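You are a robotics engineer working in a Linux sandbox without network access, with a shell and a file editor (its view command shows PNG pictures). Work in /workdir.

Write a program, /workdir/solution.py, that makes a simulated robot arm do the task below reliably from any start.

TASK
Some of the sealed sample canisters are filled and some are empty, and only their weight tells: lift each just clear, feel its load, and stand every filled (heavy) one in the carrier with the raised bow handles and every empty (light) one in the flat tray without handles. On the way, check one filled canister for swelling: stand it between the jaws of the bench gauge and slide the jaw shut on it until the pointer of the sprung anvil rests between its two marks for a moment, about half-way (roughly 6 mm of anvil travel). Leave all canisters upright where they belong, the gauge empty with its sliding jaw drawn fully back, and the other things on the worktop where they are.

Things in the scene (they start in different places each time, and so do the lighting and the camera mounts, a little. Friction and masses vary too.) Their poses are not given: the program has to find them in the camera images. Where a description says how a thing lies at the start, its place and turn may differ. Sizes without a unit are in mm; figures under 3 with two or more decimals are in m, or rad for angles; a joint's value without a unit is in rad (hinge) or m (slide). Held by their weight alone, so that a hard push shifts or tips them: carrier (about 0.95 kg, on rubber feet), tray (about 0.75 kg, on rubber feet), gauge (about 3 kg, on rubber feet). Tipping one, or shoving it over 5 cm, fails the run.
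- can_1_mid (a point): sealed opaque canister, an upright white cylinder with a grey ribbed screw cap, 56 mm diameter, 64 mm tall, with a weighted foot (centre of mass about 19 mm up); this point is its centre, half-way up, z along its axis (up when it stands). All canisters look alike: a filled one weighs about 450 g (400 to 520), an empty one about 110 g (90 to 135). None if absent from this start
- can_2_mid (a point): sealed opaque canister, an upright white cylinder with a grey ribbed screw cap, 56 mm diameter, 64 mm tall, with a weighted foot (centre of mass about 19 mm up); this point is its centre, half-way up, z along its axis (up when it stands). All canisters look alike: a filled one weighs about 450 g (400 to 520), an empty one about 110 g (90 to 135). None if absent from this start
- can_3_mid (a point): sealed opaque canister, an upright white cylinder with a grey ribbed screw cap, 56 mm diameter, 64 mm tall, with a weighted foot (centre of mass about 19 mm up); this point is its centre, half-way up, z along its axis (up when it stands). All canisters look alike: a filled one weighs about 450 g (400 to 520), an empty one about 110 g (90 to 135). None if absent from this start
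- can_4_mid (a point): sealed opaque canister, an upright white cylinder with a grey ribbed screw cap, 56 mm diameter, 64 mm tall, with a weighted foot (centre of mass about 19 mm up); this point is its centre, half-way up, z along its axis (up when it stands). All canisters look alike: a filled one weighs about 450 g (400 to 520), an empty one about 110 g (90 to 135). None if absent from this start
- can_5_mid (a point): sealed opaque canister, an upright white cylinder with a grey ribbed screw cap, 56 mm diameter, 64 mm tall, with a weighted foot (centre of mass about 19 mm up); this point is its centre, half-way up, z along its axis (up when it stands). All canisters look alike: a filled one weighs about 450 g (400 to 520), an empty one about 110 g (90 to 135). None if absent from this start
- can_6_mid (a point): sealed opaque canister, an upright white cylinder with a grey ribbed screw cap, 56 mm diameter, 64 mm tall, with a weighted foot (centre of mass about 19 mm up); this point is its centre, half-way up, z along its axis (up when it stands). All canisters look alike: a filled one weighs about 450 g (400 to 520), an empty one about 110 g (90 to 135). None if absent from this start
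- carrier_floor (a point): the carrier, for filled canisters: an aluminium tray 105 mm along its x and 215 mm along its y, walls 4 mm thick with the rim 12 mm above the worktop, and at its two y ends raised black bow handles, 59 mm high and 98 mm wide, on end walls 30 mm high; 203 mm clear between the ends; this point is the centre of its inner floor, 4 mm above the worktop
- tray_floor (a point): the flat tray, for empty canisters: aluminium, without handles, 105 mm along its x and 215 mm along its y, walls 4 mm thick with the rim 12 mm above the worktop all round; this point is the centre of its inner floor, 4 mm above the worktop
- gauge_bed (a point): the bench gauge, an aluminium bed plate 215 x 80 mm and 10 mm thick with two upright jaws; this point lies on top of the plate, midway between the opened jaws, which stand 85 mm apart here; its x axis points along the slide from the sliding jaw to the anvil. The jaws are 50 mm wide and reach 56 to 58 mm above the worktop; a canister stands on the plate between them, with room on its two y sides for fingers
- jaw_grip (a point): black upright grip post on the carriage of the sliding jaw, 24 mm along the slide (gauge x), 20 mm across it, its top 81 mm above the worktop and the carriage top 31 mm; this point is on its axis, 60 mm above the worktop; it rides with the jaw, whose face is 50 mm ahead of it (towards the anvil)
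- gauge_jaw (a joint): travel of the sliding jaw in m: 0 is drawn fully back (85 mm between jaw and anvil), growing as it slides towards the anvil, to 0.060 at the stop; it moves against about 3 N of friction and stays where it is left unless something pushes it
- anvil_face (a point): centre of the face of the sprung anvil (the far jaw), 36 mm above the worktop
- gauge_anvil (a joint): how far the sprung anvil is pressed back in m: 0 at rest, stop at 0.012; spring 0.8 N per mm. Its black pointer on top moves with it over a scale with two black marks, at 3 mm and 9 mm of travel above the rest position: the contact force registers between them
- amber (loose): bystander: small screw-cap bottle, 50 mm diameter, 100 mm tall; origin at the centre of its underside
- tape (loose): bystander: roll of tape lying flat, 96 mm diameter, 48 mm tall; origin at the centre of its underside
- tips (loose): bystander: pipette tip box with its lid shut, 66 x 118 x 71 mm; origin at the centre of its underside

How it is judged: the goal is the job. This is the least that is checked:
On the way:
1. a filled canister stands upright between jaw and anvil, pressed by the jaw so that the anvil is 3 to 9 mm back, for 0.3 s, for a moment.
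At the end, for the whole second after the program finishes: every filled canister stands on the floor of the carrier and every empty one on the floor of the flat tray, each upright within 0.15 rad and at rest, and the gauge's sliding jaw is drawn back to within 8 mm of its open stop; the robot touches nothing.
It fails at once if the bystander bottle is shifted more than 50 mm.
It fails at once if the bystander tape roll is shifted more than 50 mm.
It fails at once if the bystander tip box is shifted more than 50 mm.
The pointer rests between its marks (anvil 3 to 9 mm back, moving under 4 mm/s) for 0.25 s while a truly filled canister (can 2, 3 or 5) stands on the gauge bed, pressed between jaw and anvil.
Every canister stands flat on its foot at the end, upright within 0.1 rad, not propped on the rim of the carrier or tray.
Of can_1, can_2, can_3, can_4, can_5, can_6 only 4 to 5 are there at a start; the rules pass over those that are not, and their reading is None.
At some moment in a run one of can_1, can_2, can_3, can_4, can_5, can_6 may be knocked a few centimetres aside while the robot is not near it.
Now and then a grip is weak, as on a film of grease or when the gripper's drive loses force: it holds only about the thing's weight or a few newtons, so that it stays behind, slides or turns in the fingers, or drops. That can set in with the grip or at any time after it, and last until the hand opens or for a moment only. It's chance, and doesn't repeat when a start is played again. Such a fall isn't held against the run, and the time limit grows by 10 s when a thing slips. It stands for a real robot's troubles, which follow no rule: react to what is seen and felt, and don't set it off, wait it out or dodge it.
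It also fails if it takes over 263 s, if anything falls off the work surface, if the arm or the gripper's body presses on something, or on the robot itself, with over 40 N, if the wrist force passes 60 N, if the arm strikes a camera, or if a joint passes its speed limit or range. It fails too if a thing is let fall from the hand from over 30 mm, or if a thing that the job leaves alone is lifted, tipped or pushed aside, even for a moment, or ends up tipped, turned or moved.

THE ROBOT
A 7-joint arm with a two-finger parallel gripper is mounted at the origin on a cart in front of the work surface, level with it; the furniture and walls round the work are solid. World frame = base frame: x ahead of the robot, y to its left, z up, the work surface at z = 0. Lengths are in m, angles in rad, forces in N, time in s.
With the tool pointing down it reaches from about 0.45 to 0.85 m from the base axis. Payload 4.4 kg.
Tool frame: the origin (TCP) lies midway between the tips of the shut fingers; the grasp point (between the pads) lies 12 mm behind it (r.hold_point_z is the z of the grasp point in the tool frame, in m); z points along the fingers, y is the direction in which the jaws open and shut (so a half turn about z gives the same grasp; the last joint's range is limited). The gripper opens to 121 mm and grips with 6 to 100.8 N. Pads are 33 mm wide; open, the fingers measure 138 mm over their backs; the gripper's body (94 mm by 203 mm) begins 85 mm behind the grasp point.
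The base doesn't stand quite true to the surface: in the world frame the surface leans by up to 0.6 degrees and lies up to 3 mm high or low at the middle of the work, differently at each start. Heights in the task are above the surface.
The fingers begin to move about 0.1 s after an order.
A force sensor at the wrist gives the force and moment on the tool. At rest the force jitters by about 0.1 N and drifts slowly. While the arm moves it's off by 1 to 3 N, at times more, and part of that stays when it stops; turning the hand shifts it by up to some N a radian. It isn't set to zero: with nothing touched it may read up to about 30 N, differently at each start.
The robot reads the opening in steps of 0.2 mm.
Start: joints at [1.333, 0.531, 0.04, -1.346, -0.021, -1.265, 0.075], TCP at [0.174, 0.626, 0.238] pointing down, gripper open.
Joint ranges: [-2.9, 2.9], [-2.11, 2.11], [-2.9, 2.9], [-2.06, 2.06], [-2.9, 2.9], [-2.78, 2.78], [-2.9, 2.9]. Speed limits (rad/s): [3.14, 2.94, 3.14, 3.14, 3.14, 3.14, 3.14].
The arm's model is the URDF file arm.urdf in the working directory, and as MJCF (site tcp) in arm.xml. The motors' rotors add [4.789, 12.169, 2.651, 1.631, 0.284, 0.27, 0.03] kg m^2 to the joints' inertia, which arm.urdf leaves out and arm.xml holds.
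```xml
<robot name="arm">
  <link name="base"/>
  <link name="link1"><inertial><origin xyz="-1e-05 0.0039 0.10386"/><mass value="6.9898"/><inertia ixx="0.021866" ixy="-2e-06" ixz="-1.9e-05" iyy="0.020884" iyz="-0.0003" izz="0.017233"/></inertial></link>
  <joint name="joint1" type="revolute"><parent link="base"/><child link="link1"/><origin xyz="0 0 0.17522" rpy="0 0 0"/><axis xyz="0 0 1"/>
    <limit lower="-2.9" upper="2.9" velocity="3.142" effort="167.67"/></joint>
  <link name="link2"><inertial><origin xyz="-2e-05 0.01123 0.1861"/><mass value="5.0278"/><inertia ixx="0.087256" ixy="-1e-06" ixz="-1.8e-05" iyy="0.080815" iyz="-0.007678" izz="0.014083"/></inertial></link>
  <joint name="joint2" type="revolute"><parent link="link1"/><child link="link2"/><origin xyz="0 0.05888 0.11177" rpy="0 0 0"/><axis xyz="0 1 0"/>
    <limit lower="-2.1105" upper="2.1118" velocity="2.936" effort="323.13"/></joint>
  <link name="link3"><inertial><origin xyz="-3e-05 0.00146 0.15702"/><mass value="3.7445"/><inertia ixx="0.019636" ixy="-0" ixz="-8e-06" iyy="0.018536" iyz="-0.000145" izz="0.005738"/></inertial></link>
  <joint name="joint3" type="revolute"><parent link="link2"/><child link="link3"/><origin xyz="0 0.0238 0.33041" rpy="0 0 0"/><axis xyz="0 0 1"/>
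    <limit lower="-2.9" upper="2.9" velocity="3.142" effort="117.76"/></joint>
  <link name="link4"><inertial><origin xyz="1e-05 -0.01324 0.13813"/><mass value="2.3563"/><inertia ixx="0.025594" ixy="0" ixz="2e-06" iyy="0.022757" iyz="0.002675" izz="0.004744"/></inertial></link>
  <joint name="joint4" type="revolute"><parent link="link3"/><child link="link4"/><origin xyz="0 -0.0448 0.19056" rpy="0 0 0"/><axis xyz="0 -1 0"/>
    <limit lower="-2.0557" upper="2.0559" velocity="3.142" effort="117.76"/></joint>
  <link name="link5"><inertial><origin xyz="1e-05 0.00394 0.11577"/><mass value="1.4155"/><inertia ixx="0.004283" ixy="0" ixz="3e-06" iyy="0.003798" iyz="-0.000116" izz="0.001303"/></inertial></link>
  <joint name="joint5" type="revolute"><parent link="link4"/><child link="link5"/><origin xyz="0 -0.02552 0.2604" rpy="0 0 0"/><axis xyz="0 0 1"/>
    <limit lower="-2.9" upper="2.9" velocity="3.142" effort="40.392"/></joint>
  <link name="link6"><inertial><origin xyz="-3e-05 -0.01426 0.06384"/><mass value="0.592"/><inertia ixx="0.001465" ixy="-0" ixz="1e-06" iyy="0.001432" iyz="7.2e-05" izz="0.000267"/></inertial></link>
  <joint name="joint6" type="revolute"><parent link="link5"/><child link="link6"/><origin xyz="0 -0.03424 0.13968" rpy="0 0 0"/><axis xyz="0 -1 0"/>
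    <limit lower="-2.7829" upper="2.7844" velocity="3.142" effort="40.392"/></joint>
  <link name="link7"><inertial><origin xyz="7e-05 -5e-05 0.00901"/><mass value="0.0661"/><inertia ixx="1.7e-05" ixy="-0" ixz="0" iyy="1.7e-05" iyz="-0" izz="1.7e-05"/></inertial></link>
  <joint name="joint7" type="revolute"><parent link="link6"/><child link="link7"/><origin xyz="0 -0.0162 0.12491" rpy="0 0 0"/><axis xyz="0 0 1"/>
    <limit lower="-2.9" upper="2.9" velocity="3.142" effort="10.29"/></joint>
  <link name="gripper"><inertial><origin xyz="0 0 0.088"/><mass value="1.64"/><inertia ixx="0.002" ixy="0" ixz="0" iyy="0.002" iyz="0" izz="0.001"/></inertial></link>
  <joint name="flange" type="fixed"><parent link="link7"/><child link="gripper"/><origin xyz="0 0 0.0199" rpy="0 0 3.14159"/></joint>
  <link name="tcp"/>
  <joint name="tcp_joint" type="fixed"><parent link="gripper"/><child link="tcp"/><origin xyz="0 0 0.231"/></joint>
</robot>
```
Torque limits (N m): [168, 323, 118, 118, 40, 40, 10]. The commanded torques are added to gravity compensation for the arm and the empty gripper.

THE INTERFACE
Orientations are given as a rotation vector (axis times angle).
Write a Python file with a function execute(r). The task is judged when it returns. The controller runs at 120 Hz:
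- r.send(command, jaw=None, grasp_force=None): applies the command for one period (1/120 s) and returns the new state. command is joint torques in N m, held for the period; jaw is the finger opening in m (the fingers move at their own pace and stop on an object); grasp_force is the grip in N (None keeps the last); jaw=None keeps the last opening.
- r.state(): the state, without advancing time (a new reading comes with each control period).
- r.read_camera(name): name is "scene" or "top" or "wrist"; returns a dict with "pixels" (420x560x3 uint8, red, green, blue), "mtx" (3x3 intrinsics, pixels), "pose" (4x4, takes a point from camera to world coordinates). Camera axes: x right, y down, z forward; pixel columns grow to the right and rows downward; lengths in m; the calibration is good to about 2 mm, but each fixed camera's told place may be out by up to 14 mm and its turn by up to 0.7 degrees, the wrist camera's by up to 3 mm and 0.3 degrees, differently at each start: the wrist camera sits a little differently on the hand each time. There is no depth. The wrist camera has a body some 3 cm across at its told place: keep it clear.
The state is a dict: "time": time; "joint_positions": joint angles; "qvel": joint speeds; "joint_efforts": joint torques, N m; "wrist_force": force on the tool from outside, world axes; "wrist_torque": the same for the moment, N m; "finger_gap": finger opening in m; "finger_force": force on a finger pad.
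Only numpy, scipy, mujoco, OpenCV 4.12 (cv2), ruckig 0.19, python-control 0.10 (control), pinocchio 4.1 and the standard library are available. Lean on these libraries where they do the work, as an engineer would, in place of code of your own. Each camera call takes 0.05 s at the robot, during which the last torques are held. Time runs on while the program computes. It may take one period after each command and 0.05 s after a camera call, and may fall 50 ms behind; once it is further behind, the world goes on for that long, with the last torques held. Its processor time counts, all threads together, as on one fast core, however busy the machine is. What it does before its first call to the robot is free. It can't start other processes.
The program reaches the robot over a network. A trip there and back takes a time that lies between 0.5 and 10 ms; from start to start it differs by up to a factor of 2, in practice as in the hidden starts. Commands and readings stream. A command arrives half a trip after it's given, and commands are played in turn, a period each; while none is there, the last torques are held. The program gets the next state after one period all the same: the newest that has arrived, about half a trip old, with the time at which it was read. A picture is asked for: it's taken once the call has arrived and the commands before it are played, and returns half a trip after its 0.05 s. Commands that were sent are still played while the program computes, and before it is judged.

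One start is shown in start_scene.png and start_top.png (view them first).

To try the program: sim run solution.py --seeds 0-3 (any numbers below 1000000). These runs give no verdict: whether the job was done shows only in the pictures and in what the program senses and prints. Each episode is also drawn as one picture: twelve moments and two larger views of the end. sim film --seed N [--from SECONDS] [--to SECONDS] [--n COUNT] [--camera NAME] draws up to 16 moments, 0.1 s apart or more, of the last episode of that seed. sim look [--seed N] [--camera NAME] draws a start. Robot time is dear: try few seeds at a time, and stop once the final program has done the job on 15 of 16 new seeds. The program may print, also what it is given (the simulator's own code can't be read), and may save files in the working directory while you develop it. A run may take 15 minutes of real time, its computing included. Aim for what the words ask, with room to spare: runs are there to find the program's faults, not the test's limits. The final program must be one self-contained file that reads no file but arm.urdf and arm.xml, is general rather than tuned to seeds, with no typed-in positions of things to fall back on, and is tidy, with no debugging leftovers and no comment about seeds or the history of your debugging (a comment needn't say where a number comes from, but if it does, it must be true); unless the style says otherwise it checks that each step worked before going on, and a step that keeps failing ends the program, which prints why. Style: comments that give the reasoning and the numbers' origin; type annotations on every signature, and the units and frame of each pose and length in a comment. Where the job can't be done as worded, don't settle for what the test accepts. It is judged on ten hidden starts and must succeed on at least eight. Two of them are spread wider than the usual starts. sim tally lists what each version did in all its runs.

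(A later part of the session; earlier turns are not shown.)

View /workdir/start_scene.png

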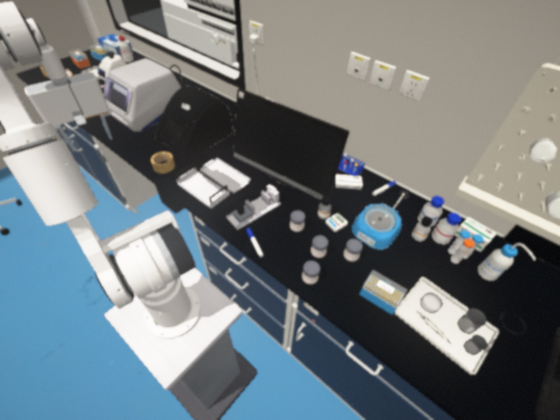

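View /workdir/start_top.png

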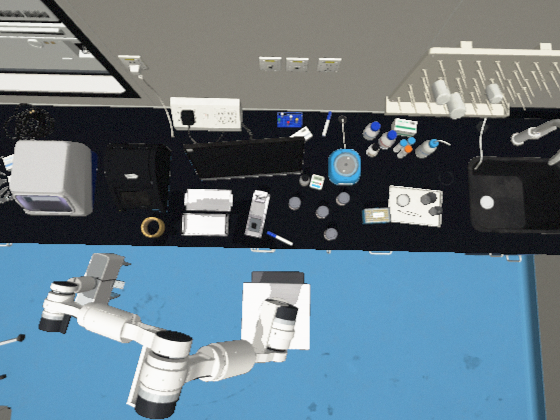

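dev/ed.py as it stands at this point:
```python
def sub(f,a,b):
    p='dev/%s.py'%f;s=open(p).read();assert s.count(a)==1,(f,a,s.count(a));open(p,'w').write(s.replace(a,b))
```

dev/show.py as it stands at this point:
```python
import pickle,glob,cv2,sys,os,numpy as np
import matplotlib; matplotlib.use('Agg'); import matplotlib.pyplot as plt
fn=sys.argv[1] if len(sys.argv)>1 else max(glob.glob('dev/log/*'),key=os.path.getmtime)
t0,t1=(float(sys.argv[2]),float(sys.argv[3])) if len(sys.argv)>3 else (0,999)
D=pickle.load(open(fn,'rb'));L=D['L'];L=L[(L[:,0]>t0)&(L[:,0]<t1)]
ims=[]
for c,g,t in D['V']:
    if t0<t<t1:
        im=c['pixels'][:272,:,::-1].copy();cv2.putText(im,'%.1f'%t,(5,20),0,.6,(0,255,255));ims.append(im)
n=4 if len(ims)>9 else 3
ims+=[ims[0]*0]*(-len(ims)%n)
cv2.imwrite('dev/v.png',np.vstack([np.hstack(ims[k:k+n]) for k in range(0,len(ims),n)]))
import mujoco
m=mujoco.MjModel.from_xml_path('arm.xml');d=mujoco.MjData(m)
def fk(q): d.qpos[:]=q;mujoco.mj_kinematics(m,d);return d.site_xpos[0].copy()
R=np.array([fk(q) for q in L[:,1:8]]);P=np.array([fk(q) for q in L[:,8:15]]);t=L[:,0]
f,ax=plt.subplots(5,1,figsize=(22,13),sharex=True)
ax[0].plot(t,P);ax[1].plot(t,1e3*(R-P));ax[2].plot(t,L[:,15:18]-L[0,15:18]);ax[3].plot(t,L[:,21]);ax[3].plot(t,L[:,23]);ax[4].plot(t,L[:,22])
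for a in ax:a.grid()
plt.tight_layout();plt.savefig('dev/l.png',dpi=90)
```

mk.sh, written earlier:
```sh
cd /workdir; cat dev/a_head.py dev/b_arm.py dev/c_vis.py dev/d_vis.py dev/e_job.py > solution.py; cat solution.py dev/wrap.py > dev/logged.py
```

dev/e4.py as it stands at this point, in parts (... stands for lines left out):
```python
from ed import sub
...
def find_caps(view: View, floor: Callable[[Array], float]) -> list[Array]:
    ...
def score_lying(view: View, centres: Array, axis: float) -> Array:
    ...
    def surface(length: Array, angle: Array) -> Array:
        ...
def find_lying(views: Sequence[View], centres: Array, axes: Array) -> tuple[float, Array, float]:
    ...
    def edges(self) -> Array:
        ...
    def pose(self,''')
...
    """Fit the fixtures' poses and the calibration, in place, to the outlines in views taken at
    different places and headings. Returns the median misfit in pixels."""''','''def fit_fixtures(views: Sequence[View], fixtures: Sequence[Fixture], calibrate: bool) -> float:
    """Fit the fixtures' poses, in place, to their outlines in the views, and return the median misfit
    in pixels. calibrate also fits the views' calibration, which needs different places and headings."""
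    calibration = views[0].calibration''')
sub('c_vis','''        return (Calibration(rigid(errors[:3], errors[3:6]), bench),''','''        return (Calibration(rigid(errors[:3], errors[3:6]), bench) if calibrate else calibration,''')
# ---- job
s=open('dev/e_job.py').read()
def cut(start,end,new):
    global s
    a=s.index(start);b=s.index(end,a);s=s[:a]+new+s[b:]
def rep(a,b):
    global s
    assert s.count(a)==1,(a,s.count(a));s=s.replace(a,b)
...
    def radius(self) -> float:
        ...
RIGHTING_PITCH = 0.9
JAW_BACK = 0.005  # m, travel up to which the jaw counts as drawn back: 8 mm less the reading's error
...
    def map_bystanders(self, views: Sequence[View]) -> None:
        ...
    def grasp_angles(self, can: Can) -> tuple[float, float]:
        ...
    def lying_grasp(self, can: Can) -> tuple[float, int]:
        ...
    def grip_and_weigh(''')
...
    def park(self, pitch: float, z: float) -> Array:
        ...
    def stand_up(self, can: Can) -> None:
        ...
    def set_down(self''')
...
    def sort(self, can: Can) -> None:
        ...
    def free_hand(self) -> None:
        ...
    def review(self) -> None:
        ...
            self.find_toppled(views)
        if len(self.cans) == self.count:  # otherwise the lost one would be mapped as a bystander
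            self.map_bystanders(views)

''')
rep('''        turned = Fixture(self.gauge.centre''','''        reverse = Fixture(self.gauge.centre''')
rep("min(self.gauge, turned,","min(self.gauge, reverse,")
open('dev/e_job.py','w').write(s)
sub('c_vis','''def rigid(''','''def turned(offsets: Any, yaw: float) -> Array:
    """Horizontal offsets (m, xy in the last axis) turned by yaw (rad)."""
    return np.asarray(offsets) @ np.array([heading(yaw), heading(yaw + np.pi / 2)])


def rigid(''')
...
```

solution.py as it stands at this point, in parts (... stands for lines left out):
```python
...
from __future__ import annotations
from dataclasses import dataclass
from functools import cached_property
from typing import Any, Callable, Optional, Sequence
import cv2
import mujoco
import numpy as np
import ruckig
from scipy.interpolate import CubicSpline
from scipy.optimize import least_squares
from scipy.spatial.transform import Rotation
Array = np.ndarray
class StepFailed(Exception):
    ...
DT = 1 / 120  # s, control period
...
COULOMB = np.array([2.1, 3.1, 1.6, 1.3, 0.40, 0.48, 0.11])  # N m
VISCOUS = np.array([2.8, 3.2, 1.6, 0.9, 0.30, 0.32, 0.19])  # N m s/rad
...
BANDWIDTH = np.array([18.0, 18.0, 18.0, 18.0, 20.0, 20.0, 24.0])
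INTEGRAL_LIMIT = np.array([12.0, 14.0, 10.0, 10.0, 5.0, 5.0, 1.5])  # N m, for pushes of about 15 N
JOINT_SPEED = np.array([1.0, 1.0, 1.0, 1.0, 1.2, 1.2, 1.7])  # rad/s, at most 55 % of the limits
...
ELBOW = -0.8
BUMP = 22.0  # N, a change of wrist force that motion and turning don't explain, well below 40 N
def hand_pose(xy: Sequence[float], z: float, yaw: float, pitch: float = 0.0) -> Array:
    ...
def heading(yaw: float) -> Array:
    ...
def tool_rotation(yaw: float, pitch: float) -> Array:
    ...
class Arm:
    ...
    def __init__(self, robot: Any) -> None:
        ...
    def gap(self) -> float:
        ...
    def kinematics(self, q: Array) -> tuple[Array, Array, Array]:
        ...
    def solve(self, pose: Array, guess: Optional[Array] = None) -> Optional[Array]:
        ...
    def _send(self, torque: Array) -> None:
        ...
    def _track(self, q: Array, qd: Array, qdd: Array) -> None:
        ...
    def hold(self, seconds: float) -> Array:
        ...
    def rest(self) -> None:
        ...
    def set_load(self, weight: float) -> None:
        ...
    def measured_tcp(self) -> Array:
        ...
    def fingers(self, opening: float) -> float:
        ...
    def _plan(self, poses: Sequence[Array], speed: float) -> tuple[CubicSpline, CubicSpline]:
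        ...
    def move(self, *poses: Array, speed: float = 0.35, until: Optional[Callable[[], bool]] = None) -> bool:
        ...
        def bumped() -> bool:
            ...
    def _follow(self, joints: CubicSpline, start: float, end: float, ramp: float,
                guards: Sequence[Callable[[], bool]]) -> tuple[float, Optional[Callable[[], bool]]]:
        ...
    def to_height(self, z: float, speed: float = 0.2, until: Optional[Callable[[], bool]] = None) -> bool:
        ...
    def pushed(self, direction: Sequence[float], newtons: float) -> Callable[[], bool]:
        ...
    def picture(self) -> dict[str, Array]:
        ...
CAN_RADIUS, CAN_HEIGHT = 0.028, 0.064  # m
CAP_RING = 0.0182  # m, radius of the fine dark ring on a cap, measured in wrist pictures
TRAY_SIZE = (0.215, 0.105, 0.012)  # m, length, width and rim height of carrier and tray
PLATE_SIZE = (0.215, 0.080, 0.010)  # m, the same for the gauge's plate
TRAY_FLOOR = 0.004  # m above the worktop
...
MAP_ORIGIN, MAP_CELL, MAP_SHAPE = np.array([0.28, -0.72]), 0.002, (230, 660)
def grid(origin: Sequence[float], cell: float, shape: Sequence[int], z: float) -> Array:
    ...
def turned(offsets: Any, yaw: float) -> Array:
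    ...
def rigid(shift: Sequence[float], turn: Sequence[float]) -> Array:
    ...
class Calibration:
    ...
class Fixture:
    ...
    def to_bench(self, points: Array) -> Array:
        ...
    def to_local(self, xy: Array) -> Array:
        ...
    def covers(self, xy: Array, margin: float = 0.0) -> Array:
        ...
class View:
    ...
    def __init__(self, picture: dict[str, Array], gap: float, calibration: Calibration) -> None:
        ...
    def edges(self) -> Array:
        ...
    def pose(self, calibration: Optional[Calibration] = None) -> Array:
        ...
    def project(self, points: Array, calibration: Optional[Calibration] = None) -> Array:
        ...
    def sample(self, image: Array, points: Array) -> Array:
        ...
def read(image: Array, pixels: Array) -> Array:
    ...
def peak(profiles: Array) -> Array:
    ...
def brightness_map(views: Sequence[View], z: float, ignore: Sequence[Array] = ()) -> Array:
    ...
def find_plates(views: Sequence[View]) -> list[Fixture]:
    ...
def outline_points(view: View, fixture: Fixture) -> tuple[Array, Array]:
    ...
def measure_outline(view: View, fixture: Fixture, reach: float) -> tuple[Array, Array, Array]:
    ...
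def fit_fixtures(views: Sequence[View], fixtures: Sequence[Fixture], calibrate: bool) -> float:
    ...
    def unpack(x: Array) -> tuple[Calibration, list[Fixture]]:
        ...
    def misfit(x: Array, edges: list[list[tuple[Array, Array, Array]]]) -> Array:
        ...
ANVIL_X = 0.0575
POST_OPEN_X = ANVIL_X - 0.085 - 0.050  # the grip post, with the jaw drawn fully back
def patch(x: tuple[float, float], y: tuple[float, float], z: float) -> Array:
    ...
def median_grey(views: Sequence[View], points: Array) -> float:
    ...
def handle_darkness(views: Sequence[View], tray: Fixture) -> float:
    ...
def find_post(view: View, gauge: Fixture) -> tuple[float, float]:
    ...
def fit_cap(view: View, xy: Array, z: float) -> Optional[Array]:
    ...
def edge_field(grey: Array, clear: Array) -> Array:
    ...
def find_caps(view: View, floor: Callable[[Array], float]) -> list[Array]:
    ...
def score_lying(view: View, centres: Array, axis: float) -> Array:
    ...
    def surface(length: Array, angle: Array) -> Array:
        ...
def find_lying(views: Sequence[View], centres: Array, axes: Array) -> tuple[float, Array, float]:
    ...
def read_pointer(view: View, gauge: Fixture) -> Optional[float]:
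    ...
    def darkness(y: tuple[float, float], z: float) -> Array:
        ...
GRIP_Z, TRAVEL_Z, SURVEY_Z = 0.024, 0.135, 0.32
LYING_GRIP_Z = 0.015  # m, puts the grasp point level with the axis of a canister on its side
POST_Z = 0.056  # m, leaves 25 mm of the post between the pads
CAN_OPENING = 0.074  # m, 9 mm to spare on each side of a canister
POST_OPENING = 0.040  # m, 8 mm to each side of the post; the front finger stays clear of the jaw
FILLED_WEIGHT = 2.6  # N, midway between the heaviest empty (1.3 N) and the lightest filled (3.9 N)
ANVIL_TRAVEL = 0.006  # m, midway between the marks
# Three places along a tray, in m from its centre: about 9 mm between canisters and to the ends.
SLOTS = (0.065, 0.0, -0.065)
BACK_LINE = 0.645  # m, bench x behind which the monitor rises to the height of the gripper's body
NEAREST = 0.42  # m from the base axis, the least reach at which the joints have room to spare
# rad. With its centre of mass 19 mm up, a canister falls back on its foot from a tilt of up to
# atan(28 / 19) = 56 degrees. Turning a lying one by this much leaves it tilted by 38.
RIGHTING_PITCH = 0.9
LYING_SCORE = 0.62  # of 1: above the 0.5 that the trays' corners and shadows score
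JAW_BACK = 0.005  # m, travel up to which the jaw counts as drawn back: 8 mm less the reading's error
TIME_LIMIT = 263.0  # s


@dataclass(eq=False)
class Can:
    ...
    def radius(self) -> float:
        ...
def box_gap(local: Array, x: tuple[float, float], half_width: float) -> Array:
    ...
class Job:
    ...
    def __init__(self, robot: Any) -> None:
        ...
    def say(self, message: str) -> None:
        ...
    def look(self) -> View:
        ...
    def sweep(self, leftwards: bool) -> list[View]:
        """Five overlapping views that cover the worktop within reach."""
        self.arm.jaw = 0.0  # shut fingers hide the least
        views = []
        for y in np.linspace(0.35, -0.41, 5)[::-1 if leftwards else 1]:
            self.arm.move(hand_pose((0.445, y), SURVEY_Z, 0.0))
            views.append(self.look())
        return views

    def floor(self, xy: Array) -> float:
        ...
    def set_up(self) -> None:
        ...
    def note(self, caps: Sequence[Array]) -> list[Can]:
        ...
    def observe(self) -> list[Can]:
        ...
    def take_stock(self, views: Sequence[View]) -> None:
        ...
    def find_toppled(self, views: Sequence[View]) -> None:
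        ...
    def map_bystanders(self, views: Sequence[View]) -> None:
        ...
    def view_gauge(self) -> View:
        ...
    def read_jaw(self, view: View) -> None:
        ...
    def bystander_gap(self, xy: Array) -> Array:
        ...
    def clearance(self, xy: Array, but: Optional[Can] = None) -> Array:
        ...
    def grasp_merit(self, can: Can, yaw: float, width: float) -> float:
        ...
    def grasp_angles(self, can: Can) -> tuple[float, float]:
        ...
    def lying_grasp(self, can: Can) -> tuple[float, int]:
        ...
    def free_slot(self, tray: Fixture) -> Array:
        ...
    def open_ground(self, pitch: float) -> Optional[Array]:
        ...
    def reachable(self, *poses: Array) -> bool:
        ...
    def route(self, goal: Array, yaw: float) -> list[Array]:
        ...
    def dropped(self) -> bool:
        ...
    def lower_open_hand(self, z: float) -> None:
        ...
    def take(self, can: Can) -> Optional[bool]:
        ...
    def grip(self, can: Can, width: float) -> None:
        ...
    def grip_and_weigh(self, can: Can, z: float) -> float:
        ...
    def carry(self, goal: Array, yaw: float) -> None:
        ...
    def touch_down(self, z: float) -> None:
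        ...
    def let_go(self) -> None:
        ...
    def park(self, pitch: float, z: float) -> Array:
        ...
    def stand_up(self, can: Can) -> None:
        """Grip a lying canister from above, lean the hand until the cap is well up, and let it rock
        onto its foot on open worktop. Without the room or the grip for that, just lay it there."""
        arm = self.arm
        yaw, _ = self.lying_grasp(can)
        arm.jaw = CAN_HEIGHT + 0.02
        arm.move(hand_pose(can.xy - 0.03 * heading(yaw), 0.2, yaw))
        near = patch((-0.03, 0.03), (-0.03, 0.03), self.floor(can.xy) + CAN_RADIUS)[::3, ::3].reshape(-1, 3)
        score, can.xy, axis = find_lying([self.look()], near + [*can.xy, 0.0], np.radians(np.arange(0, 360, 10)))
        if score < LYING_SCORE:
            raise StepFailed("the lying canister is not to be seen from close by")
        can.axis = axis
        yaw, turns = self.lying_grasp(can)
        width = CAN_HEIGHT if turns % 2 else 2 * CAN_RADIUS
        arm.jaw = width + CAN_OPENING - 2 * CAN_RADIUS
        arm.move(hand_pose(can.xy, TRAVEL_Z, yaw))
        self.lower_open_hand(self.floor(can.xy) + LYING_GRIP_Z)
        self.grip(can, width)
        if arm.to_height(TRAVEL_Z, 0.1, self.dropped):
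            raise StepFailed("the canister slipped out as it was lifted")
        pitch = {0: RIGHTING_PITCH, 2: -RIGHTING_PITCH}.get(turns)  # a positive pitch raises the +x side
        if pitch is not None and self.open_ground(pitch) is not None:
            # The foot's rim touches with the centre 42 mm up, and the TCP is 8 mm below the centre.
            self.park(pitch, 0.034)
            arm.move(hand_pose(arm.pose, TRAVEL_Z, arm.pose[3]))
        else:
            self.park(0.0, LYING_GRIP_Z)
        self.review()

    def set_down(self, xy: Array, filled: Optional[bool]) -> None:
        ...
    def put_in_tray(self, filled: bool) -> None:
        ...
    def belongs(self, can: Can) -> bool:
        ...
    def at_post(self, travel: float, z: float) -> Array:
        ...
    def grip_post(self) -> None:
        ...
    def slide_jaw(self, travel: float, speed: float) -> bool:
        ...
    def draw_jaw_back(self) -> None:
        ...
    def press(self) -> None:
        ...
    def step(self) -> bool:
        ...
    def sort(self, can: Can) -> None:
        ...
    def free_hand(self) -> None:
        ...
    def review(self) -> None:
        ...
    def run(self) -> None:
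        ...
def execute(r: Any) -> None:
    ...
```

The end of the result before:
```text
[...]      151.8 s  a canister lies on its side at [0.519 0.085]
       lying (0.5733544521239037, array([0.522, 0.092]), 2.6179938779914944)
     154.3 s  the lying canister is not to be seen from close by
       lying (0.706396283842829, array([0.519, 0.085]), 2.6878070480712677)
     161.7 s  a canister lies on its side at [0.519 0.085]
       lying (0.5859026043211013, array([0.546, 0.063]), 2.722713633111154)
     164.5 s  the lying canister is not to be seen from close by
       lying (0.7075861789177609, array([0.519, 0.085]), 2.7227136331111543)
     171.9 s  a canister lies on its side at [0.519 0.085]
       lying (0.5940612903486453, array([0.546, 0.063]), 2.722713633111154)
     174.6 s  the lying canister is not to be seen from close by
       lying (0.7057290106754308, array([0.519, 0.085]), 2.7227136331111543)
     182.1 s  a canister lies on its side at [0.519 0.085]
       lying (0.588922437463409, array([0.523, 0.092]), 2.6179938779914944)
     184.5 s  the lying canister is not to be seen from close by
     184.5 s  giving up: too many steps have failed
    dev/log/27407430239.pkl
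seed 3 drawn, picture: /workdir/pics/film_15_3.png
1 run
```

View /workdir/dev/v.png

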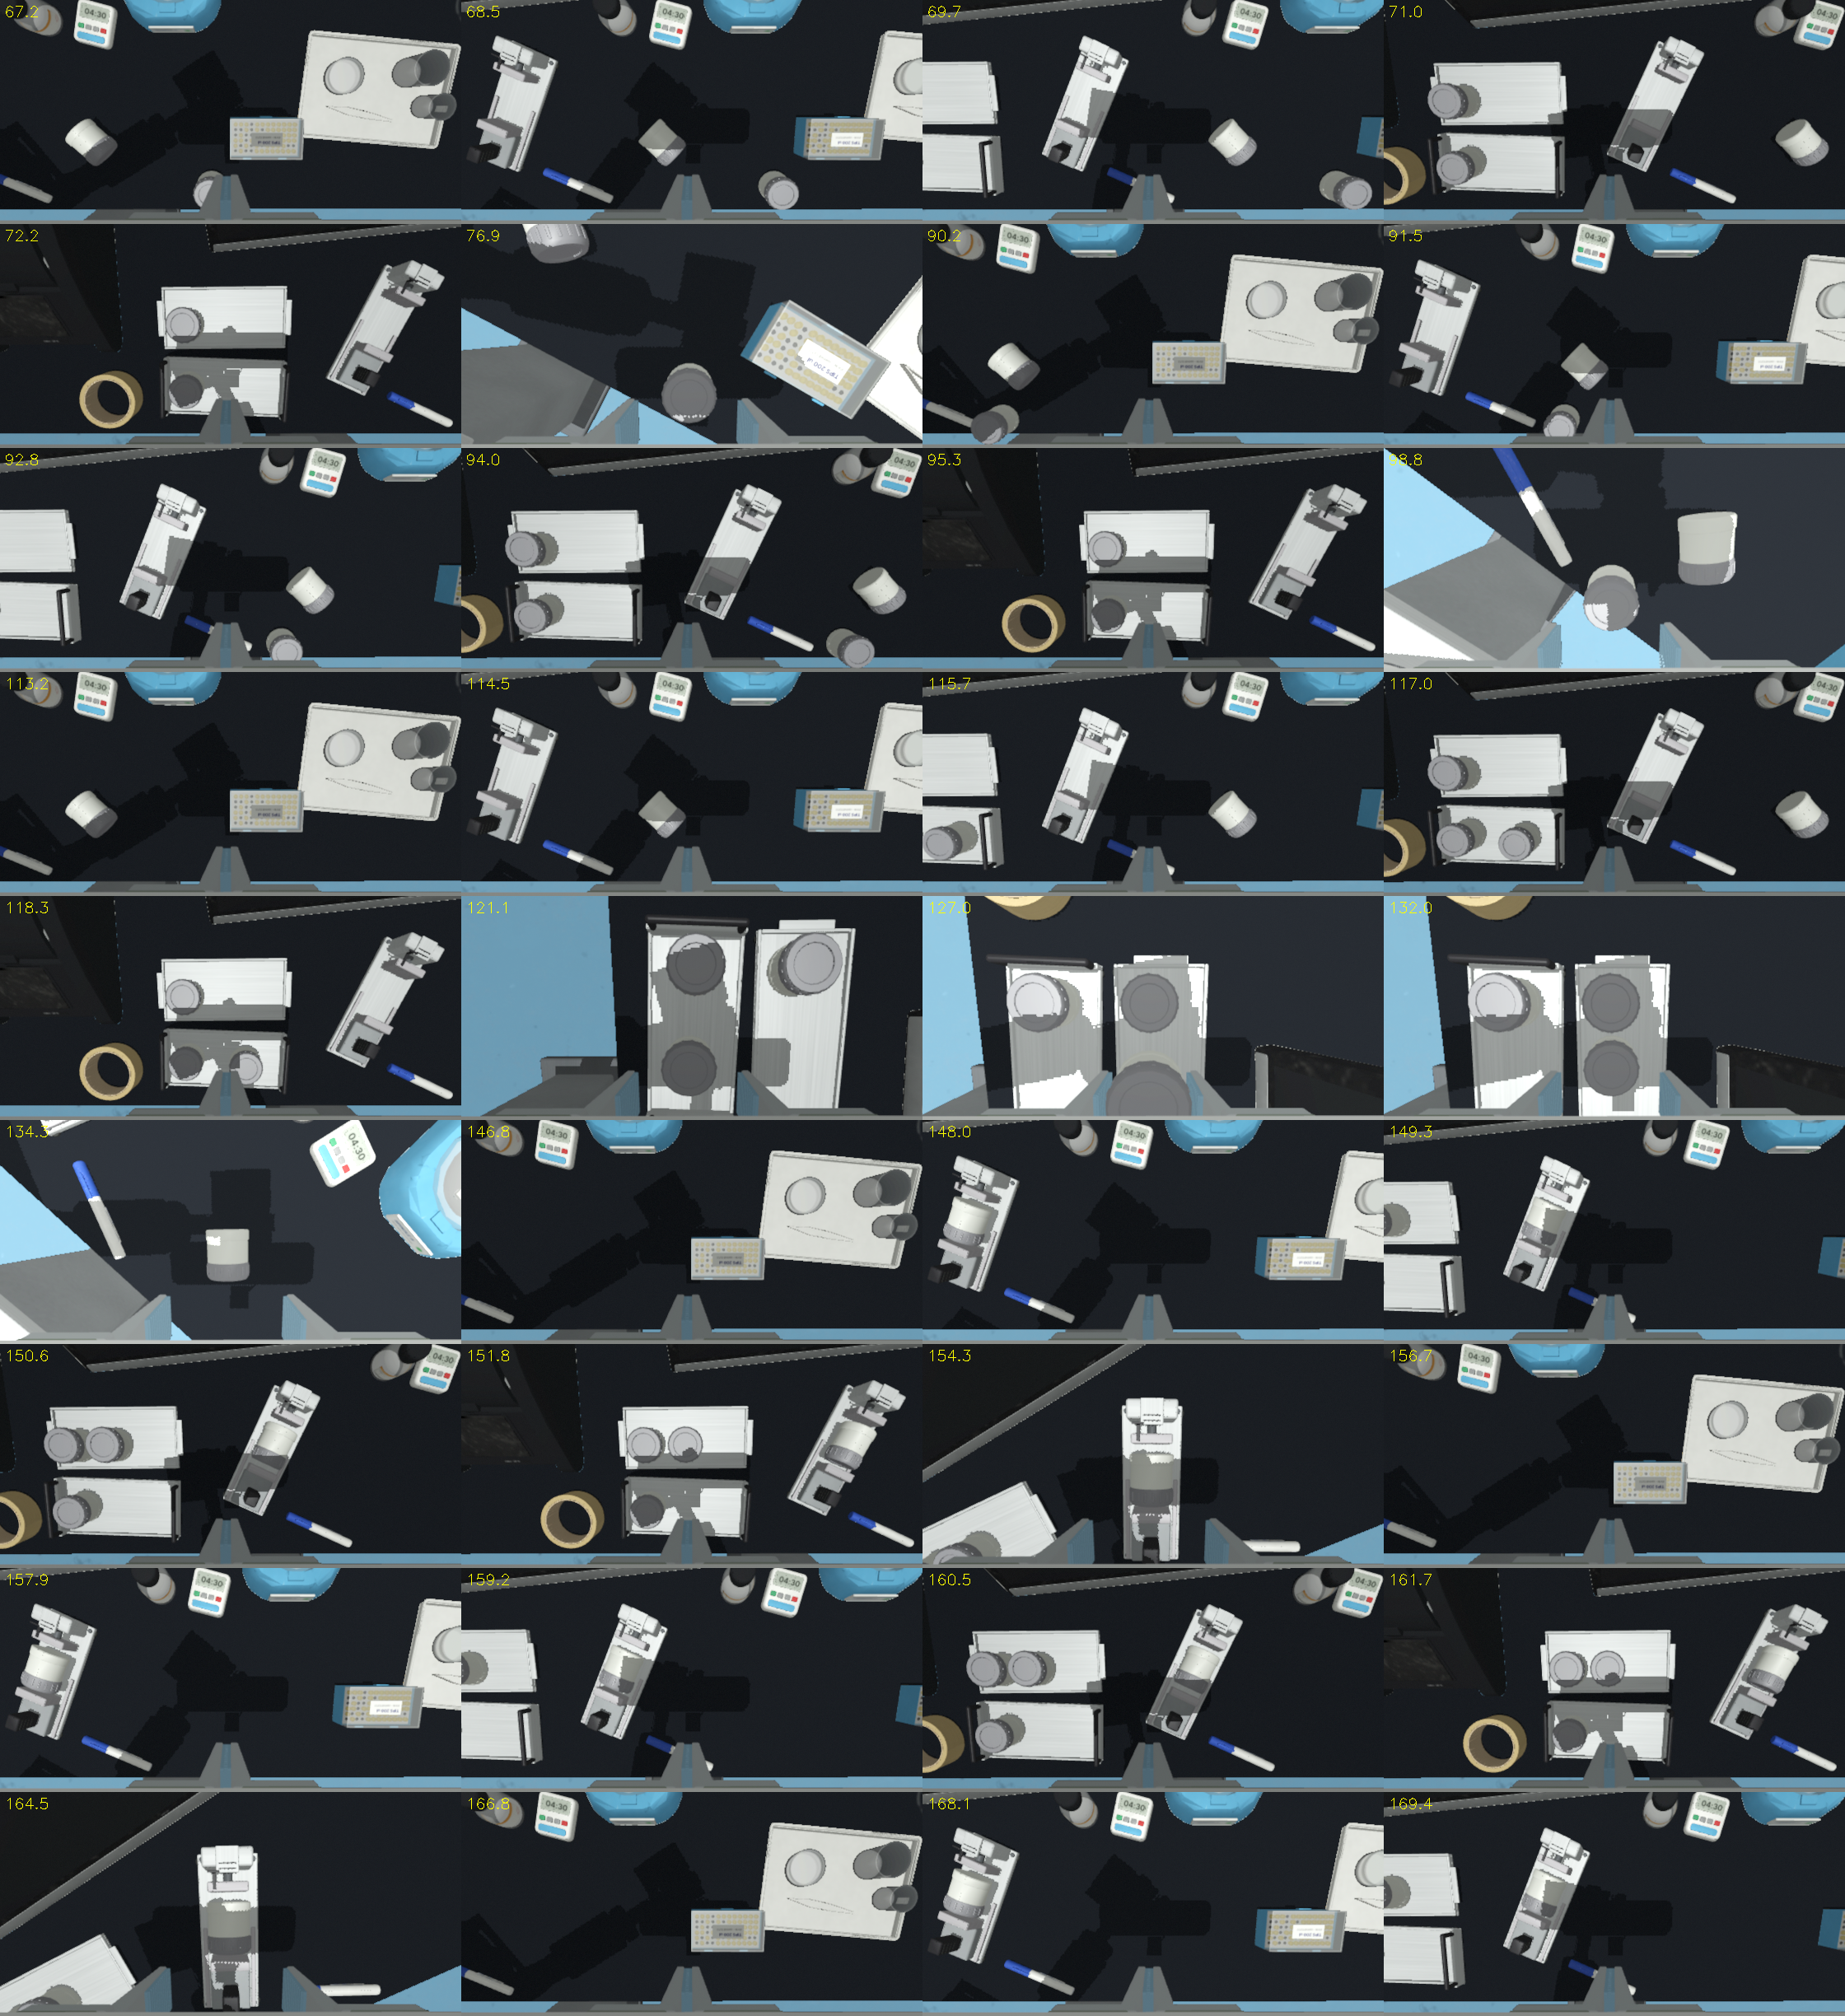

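```bash
cd /workdir; python - <<'E'
import sys;sys.path.insert(0,'dev')
from ed import sub
s=open('dev/e_job.py').read()
a=s.index("        yaw, _ = self.lying_grasp(can)");b=s.index("        yaw, turns = self.lying_grasp(can)")
open('dev/e_job.py','w').write(s[:a]+s[b:])
sub('e_job','LYING_SCORE = 0.62','LYING_SCORE = 0.6')
sub('e_job','''        for y in np.linspace(0.35, -0.41, 5)[::-1 if leftwards else 1]:
            self.arm.move(hand_pose((0.445, y), SURVEY_Z, 0.0))''','''        stations = np.c_[[0.43, 0.455, 0.43, 0.455, 0.43], np.linspace(0.35, -0.41, 5)]  # m, bench xy
        for xy in stations[::-1 if leftwards else 1]:
            self.arm.move(hand_pose(xy, SURVEY_Z, 0.0))''')
E
sh dev/mk.sh; cat solution.py > dev/s1.py; cat >> dev/s1.py <<'E'
_put=Job.put_in_tray; _su=Job.set_up; _park=Job.park; N=[0,0,0]; _fl=find_lying; _lg=Job.lying_grasp
def find_lying(*a): r=_fl(*a); print('   lying',r); return r
def su(self): _su(self); self.gauged=True; self.grip_post(); self.draw_jaw_back()
def put(self,filled):
    arm=self.arm
    if not N[0] and all(self.belongs(c) for c in self.cans):
        N[0]=1
        spot=self.open_ground(1.2); print('INJECT table',spot)
        self.carry(spot[:2],spot[3]); arm.move(spot); self.touch_down(0.034); self.let_go(); raise StepFailed('injected')
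    return _put(self,filled)
def park(self,pitch,z):
    N[1]+=N[0]
    if N[1]==1:
        print('INJECT gauge'); self.carry(self.gauge.to_bench([.015,0.0]),self.gauge.yaw); self.touch_down(.025); self.let_go(); raise StepFailed('injected')
    if N[1]==2:
        print('INJECT tray'); self.carry(self.tray.to_bench([-.064,0.003]),0.2); self.touch_down(.019); self.let_go(); raise StepFailed('injected')
    print('park',pitch); return _park(self,pitch,z)
def lg(self,can):
    r=_lg(self,can); print('grasp',r); return r
Job.put_in_tray=put; Job.set_up=su; Job.park=park; Job.lying_grasp=lg
E
cat dev/wrap.py >> dev/s1.py; sim run dev/s1.py --seeds 4; python dev/show.py $(ls -t dev/log/* | head -1) 125 270
```

View /workdir/dev/v.png

```text
seed 4: ran (222.2 s, 5.59 s of it while the program computed)
  peaks (forces smoothed over 0.04 s; joint_speed as a share of its limit): {'wrist_N': 11.01, 'joint_speed': 0.54}
  printed:
      10.6 s  5 canisters; the jaw stands at 13 mm
      16.4 s  the jaw is drawn back to 0.0 mm
      22.5 s  empty canister, 1.3 N
      36.8 s  filled canister, 5.0 N
      51.9 s  empty canister, 1.2 N
      66.9 s  filled canister, 4.8 N
      83.2 s  filled canister, 4.9 N
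    INJECT table [ 0.51  -0.185  0.135  1.     1.2  ]
      91.0 s  injected
       lying (0.9538041463116914, array([ 0.496, -0.206]), 4.153883619746504)
      99.2 s  a canister lies on its side at [ 0.496 -0.206]
    grasp (1.0122909661567112, 2)
    INJECT gauge
     112.3 s  injected
       lying (0.8194250770149539, array([0.538, 0.134]), 3.4033920413889427)
     119.8 s  a canister lies on its side at [0.538 0.134]
    grasp (0.2617993877991496, 2)
    INJECT tray
     131.3 s  injected
       lying (0.7984287881618393, array([0.534, 0.266]), 3.3335788713091694)
     140.8 s  a canister lies on its side at [0.534 0.266]
     147.7 s  empty canister, 1.2 N
     147.7 s  there is no free place in the tray
    park 0.0
       lying (0.7874186706142082, array([0.534, 0.266]), 3.3335788713091694)
     162.3 s  a canister lies on its side at [0.534 0.266]
    grasp (0.1919862177193763, 2)
    park -0.9
     190.9 s  empty canister, 1.2 N
     204.8 s  filled canister, 4.9 N
     220.2 s  done: 3 filled in the carrier, 2 empty in the tray
    dev/log/27816489420.pkl
seed 4 drawn, picture: /workdir/pics/film_16_4.png
1 run
```

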